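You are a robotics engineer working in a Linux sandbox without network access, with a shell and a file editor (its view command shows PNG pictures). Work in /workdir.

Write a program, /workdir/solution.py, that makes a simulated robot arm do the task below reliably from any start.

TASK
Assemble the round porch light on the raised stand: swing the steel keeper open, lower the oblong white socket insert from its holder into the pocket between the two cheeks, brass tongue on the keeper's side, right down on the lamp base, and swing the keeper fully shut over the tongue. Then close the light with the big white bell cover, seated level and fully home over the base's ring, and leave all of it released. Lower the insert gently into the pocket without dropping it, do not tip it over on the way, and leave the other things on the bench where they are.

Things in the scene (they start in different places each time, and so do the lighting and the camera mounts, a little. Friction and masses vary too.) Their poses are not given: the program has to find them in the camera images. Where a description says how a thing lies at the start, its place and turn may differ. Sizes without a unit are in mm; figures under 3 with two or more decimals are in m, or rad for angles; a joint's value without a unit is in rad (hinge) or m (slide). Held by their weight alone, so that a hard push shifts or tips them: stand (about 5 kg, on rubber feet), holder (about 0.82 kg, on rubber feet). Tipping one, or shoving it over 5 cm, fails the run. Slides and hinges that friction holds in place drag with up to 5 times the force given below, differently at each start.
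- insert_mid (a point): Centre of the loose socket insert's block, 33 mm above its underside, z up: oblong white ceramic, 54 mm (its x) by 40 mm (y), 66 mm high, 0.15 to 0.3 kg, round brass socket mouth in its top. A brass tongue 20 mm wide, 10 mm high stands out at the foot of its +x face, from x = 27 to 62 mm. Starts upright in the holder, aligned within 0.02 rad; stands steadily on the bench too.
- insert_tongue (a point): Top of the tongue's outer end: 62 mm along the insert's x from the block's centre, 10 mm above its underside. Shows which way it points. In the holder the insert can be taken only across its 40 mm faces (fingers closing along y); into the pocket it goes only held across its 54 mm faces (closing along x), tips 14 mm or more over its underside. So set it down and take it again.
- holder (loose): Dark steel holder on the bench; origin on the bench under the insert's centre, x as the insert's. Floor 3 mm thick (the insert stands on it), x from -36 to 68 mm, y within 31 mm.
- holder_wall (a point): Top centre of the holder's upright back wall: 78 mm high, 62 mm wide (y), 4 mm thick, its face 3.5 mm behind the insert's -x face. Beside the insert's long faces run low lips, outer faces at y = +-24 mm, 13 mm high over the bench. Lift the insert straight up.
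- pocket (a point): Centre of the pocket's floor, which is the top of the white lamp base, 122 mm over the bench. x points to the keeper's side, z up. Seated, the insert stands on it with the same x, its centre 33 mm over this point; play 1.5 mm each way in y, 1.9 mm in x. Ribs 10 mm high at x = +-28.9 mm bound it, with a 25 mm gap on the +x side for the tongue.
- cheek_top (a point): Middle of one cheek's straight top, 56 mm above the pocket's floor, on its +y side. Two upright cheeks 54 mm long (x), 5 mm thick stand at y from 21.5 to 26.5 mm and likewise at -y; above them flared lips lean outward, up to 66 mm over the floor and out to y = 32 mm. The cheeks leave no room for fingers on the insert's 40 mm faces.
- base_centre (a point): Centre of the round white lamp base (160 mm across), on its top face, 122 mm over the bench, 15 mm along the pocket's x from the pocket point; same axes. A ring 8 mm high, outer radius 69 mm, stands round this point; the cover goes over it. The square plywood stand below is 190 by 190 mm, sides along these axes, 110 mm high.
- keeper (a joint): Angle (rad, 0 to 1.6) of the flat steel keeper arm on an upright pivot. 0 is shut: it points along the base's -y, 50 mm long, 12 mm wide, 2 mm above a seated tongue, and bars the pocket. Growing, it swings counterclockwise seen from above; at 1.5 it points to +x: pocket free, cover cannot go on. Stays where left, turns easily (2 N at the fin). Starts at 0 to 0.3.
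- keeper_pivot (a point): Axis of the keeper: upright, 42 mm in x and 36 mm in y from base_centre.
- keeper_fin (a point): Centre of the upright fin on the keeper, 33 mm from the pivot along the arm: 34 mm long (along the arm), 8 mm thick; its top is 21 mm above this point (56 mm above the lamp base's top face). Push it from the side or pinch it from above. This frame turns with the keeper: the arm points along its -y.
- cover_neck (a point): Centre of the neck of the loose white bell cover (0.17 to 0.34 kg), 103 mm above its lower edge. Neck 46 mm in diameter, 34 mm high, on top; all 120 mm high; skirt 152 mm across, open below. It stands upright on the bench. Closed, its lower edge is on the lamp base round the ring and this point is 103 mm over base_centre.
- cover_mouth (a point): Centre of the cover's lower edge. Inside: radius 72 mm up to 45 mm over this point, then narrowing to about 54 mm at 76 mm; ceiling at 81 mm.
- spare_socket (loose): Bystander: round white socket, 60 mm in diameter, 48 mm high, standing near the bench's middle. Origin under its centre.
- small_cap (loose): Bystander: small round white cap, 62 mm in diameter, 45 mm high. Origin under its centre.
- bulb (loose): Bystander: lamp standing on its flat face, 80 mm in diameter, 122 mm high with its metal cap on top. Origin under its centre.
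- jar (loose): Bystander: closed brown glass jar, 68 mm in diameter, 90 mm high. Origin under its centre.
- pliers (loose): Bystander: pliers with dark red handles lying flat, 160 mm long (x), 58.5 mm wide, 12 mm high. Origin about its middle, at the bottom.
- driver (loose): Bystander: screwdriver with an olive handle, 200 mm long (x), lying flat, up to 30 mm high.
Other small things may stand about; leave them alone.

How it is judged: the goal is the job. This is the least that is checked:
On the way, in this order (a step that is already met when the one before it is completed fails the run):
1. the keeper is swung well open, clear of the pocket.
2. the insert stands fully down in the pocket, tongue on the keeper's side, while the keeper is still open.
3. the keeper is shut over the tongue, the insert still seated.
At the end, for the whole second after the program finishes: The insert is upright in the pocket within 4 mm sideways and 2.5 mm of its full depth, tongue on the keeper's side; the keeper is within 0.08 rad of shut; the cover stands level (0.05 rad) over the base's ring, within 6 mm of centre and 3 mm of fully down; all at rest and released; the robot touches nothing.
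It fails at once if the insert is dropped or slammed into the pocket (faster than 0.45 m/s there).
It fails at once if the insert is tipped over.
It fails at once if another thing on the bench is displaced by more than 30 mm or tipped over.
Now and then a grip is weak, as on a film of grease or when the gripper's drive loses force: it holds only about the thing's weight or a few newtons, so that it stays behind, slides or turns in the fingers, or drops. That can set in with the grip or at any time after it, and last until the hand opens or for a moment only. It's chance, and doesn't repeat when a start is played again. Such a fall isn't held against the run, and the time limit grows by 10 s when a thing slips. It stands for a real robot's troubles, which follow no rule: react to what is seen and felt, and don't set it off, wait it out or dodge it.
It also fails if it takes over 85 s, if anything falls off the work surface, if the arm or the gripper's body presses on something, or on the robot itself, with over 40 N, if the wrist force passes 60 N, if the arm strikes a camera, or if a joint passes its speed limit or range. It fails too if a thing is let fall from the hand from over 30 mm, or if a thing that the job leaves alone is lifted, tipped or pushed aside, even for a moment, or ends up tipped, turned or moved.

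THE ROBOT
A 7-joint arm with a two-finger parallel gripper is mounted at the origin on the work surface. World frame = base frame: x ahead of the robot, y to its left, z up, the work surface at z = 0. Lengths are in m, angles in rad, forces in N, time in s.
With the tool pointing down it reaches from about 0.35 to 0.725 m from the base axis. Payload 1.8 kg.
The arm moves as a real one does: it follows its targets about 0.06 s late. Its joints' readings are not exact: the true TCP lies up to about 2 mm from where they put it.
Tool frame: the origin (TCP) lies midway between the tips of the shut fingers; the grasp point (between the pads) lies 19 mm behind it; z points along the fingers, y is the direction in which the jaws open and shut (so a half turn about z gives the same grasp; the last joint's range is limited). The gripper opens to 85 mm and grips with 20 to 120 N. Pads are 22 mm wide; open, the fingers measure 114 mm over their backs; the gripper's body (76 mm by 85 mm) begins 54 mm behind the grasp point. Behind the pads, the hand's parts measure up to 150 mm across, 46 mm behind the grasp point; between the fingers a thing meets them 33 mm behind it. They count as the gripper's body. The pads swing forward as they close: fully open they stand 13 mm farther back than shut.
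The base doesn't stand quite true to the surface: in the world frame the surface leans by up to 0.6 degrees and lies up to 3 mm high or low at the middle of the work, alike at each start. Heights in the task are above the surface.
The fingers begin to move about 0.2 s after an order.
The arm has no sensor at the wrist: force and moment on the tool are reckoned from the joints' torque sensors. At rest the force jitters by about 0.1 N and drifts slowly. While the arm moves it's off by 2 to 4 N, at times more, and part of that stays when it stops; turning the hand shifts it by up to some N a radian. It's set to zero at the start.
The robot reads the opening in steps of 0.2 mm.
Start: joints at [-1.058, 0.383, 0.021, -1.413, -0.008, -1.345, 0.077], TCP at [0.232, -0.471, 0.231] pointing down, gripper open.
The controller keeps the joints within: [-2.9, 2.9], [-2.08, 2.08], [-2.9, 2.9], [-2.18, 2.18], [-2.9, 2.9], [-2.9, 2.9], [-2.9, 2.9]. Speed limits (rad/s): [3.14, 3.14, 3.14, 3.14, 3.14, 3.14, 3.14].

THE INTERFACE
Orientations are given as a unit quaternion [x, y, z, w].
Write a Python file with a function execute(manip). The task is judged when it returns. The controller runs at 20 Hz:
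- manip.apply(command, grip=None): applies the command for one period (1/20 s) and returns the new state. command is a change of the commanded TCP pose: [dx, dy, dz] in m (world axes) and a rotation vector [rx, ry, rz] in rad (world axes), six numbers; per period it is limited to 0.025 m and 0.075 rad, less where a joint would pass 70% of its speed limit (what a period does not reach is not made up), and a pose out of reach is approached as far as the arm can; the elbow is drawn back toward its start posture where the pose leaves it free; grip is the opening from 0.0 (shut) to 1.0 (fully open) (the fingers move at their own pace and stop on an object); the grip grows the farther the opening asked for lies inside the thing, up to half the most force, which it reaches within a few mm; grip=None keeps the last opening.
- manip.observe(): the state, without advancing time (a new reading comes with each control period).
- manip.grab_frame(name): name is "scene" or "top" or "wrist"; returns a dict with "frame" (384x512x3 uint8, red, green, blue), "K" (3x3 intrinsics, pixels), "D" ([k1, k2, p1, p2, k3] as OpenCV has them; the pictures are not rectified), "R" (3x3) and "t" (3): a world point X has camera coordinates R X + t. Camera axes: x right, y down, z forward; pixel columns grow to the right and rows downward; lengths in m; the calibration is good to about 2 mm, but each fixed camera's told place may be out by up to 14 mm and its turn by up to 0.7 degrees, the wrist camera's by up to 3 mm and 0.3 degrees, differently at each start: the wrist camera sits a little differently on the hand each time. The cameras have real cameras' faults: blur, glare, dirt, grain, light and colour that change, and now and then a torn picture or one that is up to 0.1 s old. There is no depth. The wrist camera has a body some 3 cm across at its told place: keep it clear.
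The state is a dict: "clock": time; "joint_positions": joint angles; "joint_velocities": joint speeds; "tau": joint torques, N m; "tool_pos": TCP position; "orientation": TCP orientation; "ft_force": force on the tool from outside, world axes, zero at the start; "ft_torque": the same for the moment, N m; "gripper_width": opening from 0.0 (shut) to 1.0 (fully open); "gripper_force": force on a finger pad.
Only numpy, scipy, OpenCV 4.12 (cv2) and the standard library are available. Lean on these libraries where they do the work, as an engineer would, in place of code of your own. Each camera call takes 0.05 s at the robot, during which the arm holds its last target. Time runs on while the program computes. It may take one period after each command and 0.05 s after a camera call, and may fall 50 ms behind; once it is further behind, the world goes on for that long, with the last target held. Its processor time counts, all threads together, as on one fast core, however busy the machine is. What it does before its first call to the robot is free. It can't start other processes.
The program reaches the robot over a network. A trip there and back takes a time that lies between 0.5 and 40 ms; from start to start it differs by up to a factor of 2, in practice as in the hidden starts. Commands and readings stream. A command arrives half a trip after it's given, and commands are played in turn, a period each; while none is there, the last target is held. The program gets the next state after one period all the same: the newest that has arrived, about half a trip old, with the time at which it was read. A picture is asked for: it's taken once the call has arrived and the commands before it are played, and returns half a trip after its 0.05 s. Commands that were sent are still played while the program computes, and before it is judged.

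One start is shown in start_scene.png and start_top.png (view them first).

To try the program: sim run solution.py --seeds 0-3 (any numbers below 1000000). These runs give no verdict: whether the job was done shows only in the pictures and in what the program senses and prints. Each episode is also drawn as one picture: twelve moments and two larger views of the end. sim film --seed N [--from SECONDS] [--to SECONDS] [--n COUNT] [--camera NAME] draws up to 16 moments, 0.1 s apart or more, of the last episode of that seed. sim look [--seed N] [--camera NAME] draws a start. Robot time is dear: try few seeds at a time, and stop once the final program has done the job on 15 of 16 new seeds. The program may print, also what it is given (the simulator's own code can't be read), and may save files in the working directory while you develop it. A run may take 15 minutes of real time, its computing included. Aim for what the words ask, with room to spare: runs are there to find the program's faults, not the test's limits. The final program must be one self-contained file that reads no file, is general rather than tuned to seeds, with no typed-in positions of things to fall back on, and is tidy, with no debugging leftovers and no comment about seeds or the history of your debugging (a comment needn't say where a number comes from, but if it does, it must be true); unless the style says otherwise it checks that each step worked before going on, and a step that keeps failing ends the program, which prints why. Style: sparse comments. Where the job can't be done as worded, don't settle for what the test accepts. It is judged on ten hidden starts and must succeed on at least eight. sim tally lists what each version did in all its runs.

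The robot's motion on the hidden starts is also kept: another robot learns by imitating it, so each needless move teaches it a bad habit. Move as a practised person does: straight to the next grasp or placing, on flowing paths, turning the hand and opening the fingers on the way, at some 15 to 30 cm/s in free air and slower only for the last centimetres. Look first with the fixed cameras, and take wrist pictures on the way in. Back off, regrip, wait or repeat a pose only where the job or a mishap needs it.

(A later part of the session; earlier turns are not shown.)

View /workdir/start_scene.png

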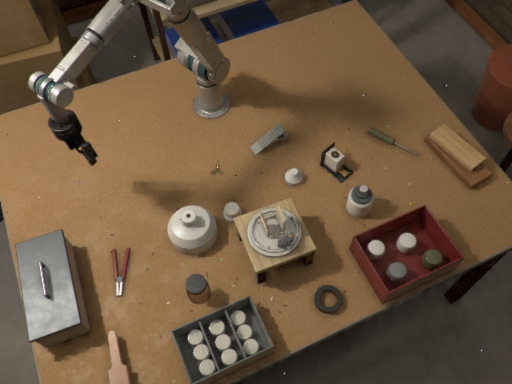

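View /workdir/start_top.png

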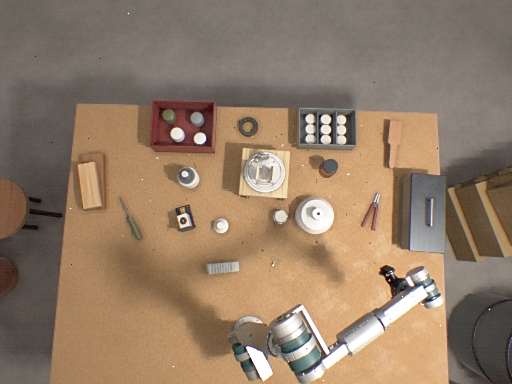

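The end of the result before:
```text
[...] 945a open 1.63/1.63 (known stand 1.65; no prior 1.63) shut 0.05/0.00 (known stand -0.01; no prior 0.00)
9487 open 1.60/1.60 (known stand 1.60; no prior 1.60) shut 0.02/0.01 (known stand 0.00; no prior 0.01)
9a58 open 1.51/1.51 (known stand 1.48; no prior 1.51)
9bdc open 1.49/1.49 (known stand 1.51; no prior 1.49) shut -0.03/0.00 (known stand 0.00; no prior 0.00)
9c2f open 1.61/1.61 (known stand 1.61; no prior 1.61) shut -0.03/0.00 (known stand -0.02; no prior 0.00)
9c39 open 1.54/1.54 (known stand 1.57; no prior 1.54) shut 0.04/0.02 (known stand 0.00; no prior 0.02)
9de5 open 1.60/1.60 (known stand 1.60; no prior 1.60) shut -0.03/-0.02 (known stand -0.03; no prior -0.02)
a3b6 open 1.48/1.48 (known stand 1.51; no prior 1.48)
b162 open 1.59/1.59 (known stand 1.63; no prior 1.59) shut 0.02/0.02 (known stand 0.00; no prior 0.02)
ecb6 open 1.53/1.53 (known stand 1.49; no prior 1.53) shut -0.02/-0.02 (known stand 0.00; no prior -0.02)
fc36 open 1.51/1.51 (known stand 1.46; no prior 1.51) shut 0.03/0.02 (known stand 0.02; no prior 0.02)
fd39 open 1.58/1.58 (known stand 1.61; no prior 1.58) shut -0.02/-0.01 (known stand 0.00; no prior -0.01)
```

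```bash
cd /workdir && grep -v '#DBG$' dev.py > solution.py; awk 'length>120' solution.py; grep -n "def keeper_angle" -A22 solution.py; grep -n "arm.run(leave=1, touching=True)" -A10 solution.py; sim run solution.py --seeds 300-305 | tee -a runs.txt | grep -v drawn
```

```text
321:def keeper_angle(view, stand, expected, over_tongue=False):
322-    """The angle at which the keeper's edges show best; the expected one wins a close call."""
323-    angles = np.arange(-0.06, 1.66, 0.01)
324-    turns = Rotation.from_euler("z", angles).as_matrix().transpose(0, 2, 1)
325-
326-    def colour_step(rows):
327-        inside, outside = (carry(matrix(stand), (rows[:, 0] + d * rows[:, 2]) @ turns + PIVOT)
328-                           for d in (-0.7 * MM, 0.7 * MM))
329-        step = view.sample(view.project(outside)) - view.sample(view.project(inside))
330-        step /= np.linalg.norm(step, axis=2, keepdims=True) + 12
331-        return np.mean(step * view.sees(inside.reshape(-1, 3)).reshape(len(angles), -1, 1), axis=1)
332-
333-    scores = sum(np.linalg.norm(colour_step(rows), axis=1) for rows in KEEPER_LINES)
334-    if over_tongue:
335-        scores += 4 * np.maximum(colour_step(KEEPER_OVER_TONGUE) @ BRASS, 0)
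336-    return angles[np.argmax(scores * (1 + 0.35 / (1 + ((angles - expected) / 0.2) ** 6)))]
337-
338-
339-# ---------------------------------------------------------------- motion
340-
341-PERIOD = 0.05
342-START_TCP = (0.232, -0.471, 0.2315)  # the commanded position at the start; commands are changes of it
343-SPEED, CLIMB_SPEED, TURN_SPEED, CREEP = 0.28, 0.22, 1.25, 0.025
825:        arm.run(leave=1, touching=True)
826-
827-    def keeper_stands(self, shut):
828-        """Whether a new wrist picture shows the keeper shut, or else well open."""
829-        self.look()
830-        seen = self.spot(STAND, self.stand, 6 * MM)
831-        self.keeper = keeper_angle(self.view, self.stand if seen is None else seen, self.keeper, over_tongue=shut)
832-        return self.keeper < 0.055 if shut else self.keeper > 1.35
833-
834-    def open_keeper(self):
835-        self.swing_keeper(KEEPER_OPEN, gap=20 * MM, leaving_gap=68 * MM)
seed 300: ran (34.23 s, 0.6 s of it while the program computed)
  peaks (forces smoothed over 0.04 s; joint_speed as a share of its limit): {'wrist_N': 10.53, 'joint_speed': 0.42}
  printed:
    done: insert seated, keeper shut, cover home
seed 301: ran (34.35 s, 0.51 s of it while the program computed)
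  peaks (forces smoothed over 0.04 s; joint_speed as a share of its limit): {'wrist_N': 17.78, 'joint_speed': 0.51}
  printed:
    done: insert seated, keeper shut, cover home
seed 302: ran (35.0 s, 0.59 s of it while the program computed)
  peaks (forces smoothed over 0.04 s; joint_speed as a share of its limit): {'wrist_N': 19.39, 'joint_speed': 0.46}
  printed:
    done: insert seated, keeper shut, cover home
seed 303: ran (33.79 s, 0.5 s of it while the program computed)
  peaks (forces smoothed over 0.04 s; joint_speed as a share of its limit): {'wrist_N': 10.08, 'joint_speed': 0.41}
  printed:
    done: insert seated, keeper shut, cover home
seed 304: ran (34.48 s, 0.11 s of it while the program computed)
  peaks (forces smoothed over 0.04 s; joint_speed as a share of its limit): {'wrist_N': 14.62, 'joint_speed': 0.45}
  printed:
    done: insert seated, keeper shut, cover home
seed 305: ran (33.82 s, 0.43 s of it while the program computed)
  peaks (forces smoothed over 0.04 s; joint_speed as a share of its limit): {'wrist_N': 13.98, 'joint_speed': 0.42}
  printed:
    done: insert seated, keeper shut, cover home
6 run
```

```bash
cd /workdir && sim run solution.py --seeds 306-310 | tee -a runs.txt | grep -v drawn
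```

```text
seed 306: ran (33.57 s, 0.54 s of it while the program computed)
  peaks (forces smoothed over 0.04 s; joint_speed as a share of its limit): {'wrist_N': 13.51, 'joint_speed': 0.51}
  printed:
    done: insert seated, keeper shut, cover home
seed 307: ran (34.04 s, 0.31 s of it while the program computed)
  peaks (forces smoothed over 0.04 s; joint_speed as a share of its limit): {'wrist_N': 10.76, 'joint_speed': 0.47}
  printed:
    done: insert seated, keeper shut, cover home
seed 308: ran (35.41 s, 0.46 s of it while the program computed)
  peaks (forces smoothed over 0.04 s; joint_speed as a share of its limit): {'wrist_N': 11.11, 'joint_speed': 0.48}
  printed:
    done: insert seated, keeper shut, cover home
seed 309: ran (35.46 s, 0.42 s of it while the program computed)
  peaks (forces smoothed over 0.04 s; joint_speed as a share of its limit): {'wrist_N': 16.53, 'joint_speed': 0.41}
  printed:
    done: insert seated, keeper shut, cover home
seed 310: ran (34.92 s, 0.33 s of it while the program computed)
  peaks (forces smoothed over 0.04 s; joint_speed as a share of its limit): {'wrist_N': 12.8, 'joint_speed': 0.4}
  printed:
    done: insert seated, keeper shut, cover home
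5 run
```

```bash
cd /workdir && sim run solution.py --seeds 311-315 | tee -a runs.txt | grep -v drawn; sim tally; python3 - <<'E'
import cv2,glob,numpy as np
I=[]
for s in range(300,316):
    im=cv2.imread(sorted(glob.glob(f'/workdir/pics/film_*_{s}.png'))[-1])
    t=np.vstack([np.hstack([im[:225,:300],im[450:675,900:]]),im[675:,:600][40:400]]); t=cv2.resize(t,None,fx=.8,fy=.8,interpolation=cv2.INTER_AREA); cv2.putText(t,str(s),(5,205),0,.8,(0,255,0),2); I.append(t)
cv2.imwrite('/workdir/m.png',np.vstack([np.hstack(I[i:i+4]) for i in range(0,16,4)]))
E
```

View /workdir/m.png

```text
seed 311: ran (35.44 s, 0.73 s of it while the program computed)
  peaks (forces smoothed over 0.04 s; joint_speed as a share of its limit): {'wrist_N': 10.46, 'joint_speed': 0.42}
  printed:
    done: insert seated, keeper shut, cover home
seed 312: ran (34.86 s, 0.26 s of it while the program computed)
  peaks (forces smoothed over 0.04 s; joint_speed as a share of its limit): {'wrist_N': 14.59, 'joint_speed': 0.48}
  printed:
    done: insert seated, keeper shut, cover home
seed 313: ran (34.24 s, 0.49 s of it while the program computed)
  peaks (forces smoothed over 0.04 s; joint_speed as a share of its limit): {'wrist_N': 10.18, 'joint_speed': 0.41}
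  printed:
    done: insert seated, keeper shut, cover home
seed 314: ran (34.5 s, 0.59 s of it while the program computed)
  peaks (forces smoothed over 0.04 s; joint_speed as a share of its limit): {'wrist_N': 10.86, 'joint_speed': 0.4}
  printed:
    done: insert seated, keeper shut, cover home
seed 315: ran (34.13 s, 0.18 s of it while the program computed)
  peaks (forces smoothed over 0.04 s; joint_speed as a share of its limit): {'wrist_N': 10.82, 'joint_speed': 0.46}
  printed:
    done: insert seated, keeper shut, cover home
5 run
versions 1-8: 24 runs
version 9, try.py: 4 runs, on seeds 4-7; peak wrist force 22 N, highest fall 0 mm, largest shift of a thing to be left alone 0 mm
version 10, try.py: 3 runs, on seeds 8-10; peak wrist force 20 N, highest fall 0 mm, largest shift of a thing to be left alone 0 mm
version 11, inj_a.py: 1 runs, on seeds 11; peak wrist force 11 N, highest fall 0 mm, largest shift of a thing to be left alone 0 mm
version 12, inj_b.py: 1 runs, on seeds 12; peak wrist force 12 N, highest fall 0 mm, largest shift of a thing to be left alone 0 mm
version 13, inj_c.py: 1 runs, on seeds 13; peak wrist force 18 N, highest fall 0 mm, largest shift of a thing to be left alone 0 mm
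version 14, inj_c.py: 1 runs, on seeds 13; peak wrist force 11 N, highest fall 0 mm, largest shift of a thing to be left alone 0 mm
version 15, inj_d.py: 1 runs, on seeds 13; peak wrist force 13 N, highest fall 0 mm, largest shift of a thing to be left alone 0 mm
version 16, solution.py: 10 runs, on seeds 100-109; peak wrist force 16 N, highest fall 0 mm, largest shift of a thing to be left alone 1 mm
version 17, try.py: 3 runs, on seeds 105-107; peak wrist force 15 N, highest fall 0 mm, largest shift of a thing to be left alone 0 mm
version 18, solution.py: 11 runs, on seeds 200-210; peak wrist force 20 N, highest fall 0 mm, largest shift of a thing to be left alone 0 mm
version 19, try.py: 1 runs, on seeds 207; peak wrist force 12 N, highest fall 0 mm, largest shift of a thing to be left alone 0 mm
version 20, solution.py as it stands: 16 runs, on seeds 300-315; peak wrist force 19 N, highest fall 0 mm, largest shift of a thing to be left alone 2 mm
```

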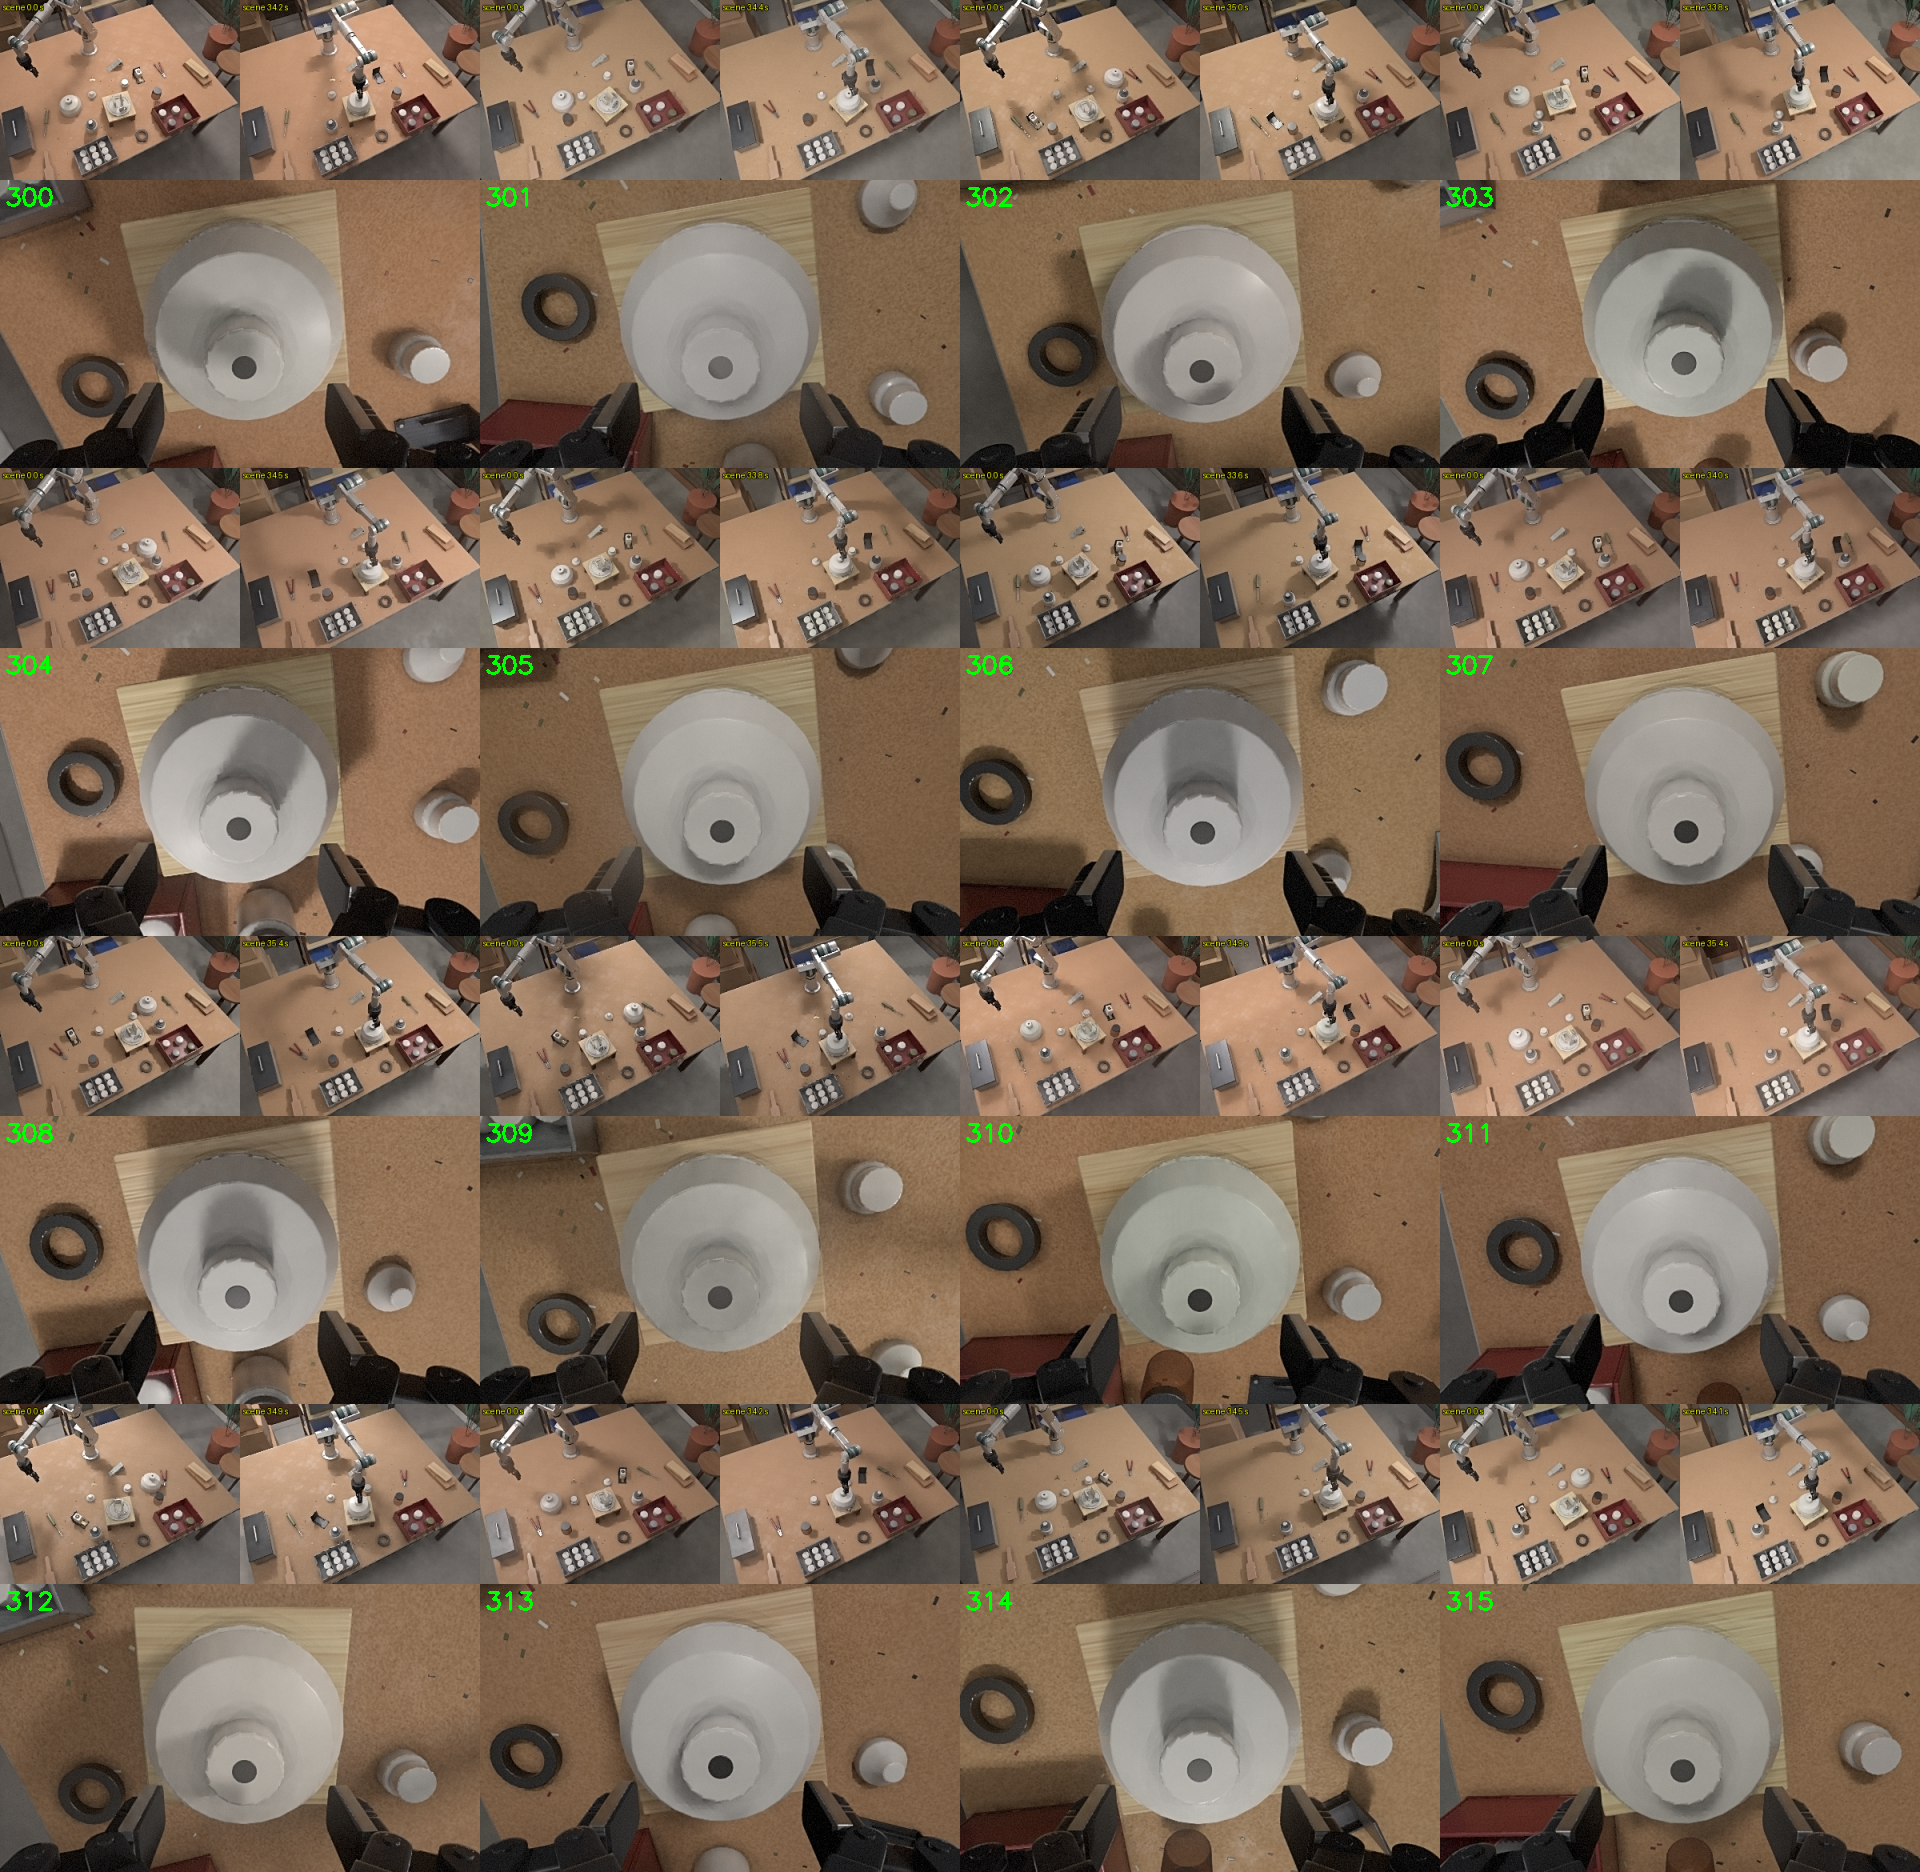

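```bash
cd /workdir && sim tally --help 2>&1 | head; sim film --seed 302 --from 0 --to 40 --n 2 --camera top; python3 -c "
import cv2,glob,os
f=max(glob.glob('pics/part_*'),key=os.path.getmtime);print(f,cv2.imread(f).shape)"
```

```text
usage: sim tally [-h] [program]

positional arguments:
  program

options:
  -h, --help  show this help message and exit
picture: /workdir/pics/part_4_302.png
pics/part_4_302.png (450, 1200, 3)
```

```bash
cd /workdir && cat > t17.py <<'E'
import cv2,subprocess,numpy as np
I=[]
for s in range(300,316):
    f=subprocess.run(f'sim film --seed {s} --from 0 --to 40 --n 2 --camera top',shell=True,capture_output=True,text=True).stdout.split()[-1]
    im=cv2.imread(f).astype(np.float32); a,b=im[:,:600],im[:,600:]
    a,b=(cv2.GaussianBlur(x.mean(2),(0,0),.7) for x in (a,b)); a,b=(np.log(x+10)-cv2.GaussianBlur(np.log(x+10),(0,0),6) for x in (a,b))
    d=np.clip(128+400*(b-a),0,255).astype(np.uint8)[110:340,120:500]; d=cv2.resize(d,None,fx=1.3,fy=1.3); cv2.putText(d,str(s),(5,20),0,.7,255,2); I.append(d)
cv2.imwrite('m.png',np.vstack([np.hstack(I[i:i+4]) for i in range(0,16,4)]))
E
python3 t17.py
```

View /workdir/m.png

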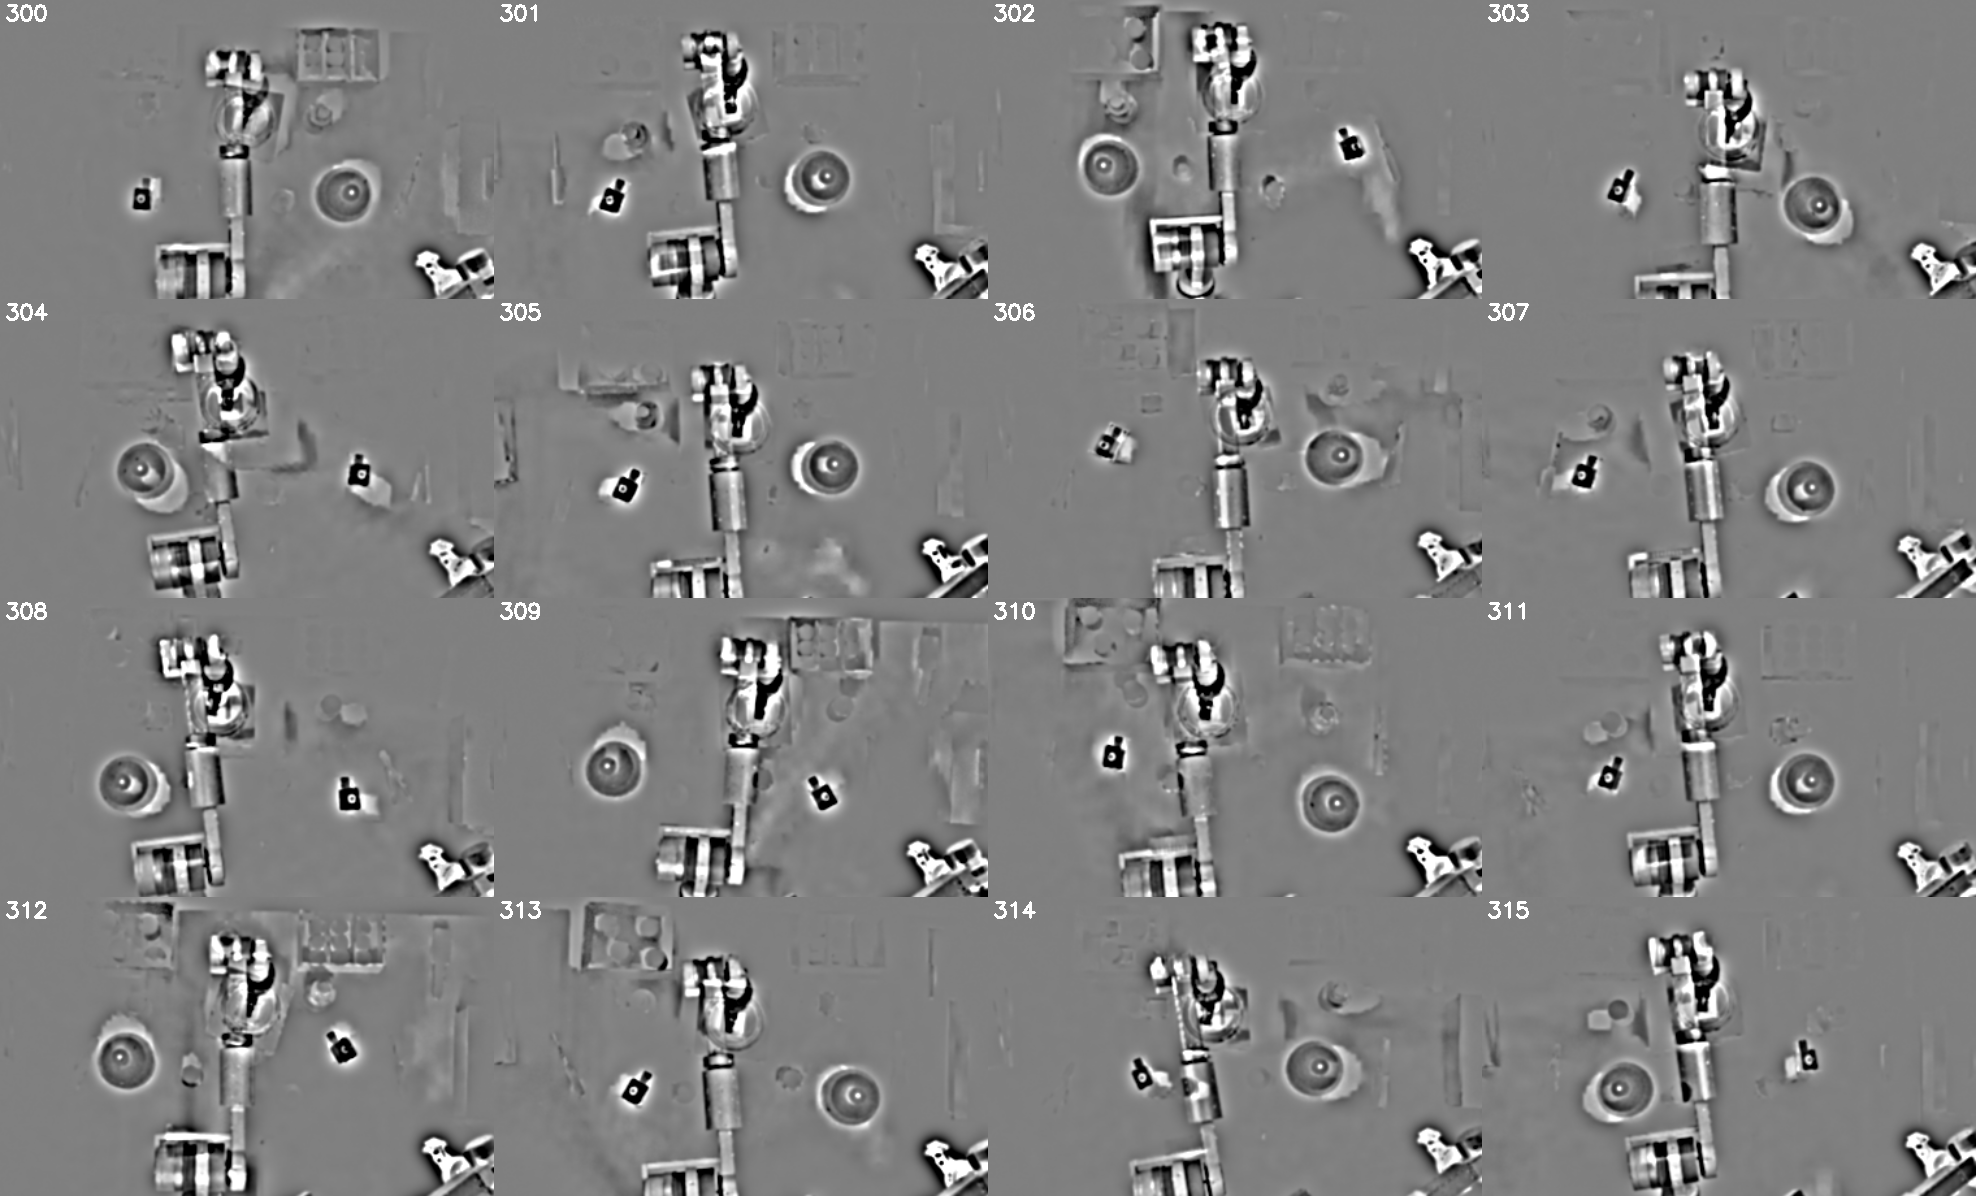

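```bash
cd /workdir && f=$(sim film --seed 306 --from 8.6 --to 10.1 --n 16 --camera wrist | awk '{print $2}'); cp $f m.png; grep -n "#" solution.py | grep -v -- "-----"; grep -nE "open\(|pickle|seed|print\(" solution.py
```

View /workdir/m.png

```text
15:# A pose is [x, y, z, yaw, pitch, roll]. The hand's frame is the tool's, turned over so that z is up.
53:# A model has rows [point, tangent, outward normal, colour]; the colour is the mix of
54:# red, green and blue that is stronger inside the edge than outside. Sizes are in mm.
125:# Only the flanks of a held cover show well: its near edge has the white lamp base behind it.
342:START_TCP = (0.232, -0.471, 0.2315)  # the commanded position at the start; commands are changes of it
345:SINK_DRIFT = 0.7 * MM  # a sinking hand runs this much farther from the base than commanded
348:SENSOR_HEIGHT = 0.16  # the point over the TCP about which the moment is reckoned
560:SAG = 18 * MM  # further clearance under a carried thing, which may slide down in the fingers
562:RING_AIM = 0.6 * MM  # the cover clears the ring best this far on the robot's side of the measured centre
807:        # The hand is toed in, so that the pad's outer edge pushes, where the lever is longest.
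808:        # The soft arm is led ahead of the arc by as much as the keeper's friction holds it back.
701:                print(f"{name}: {mishap}")
718:            print(f"the grip on the {what} is weak")
747:                print("it has shifted in the fingers")
751:            print("it caught on the way down")
998:        print("done: insert seated, keeper shut, cover home")
1000:        print(f"stopped: {failure}")
```

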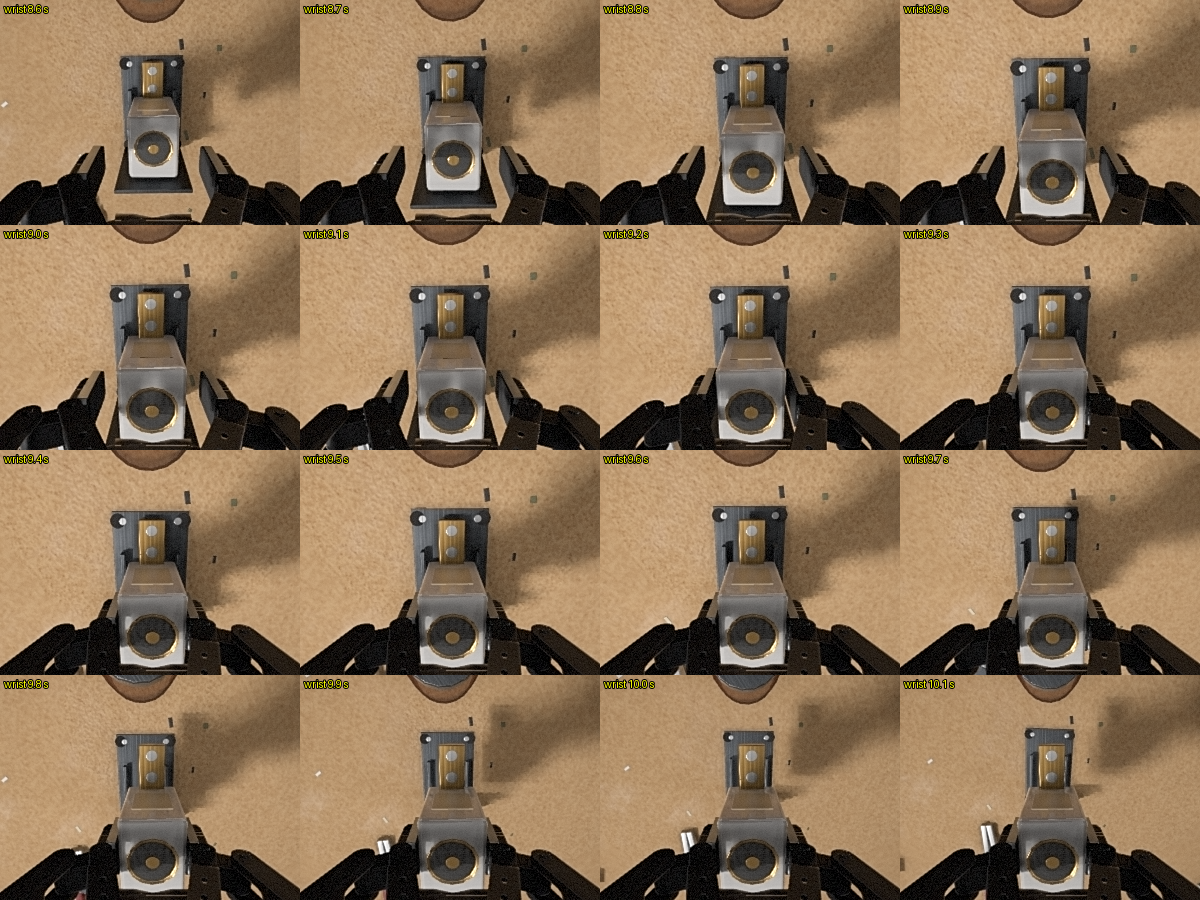

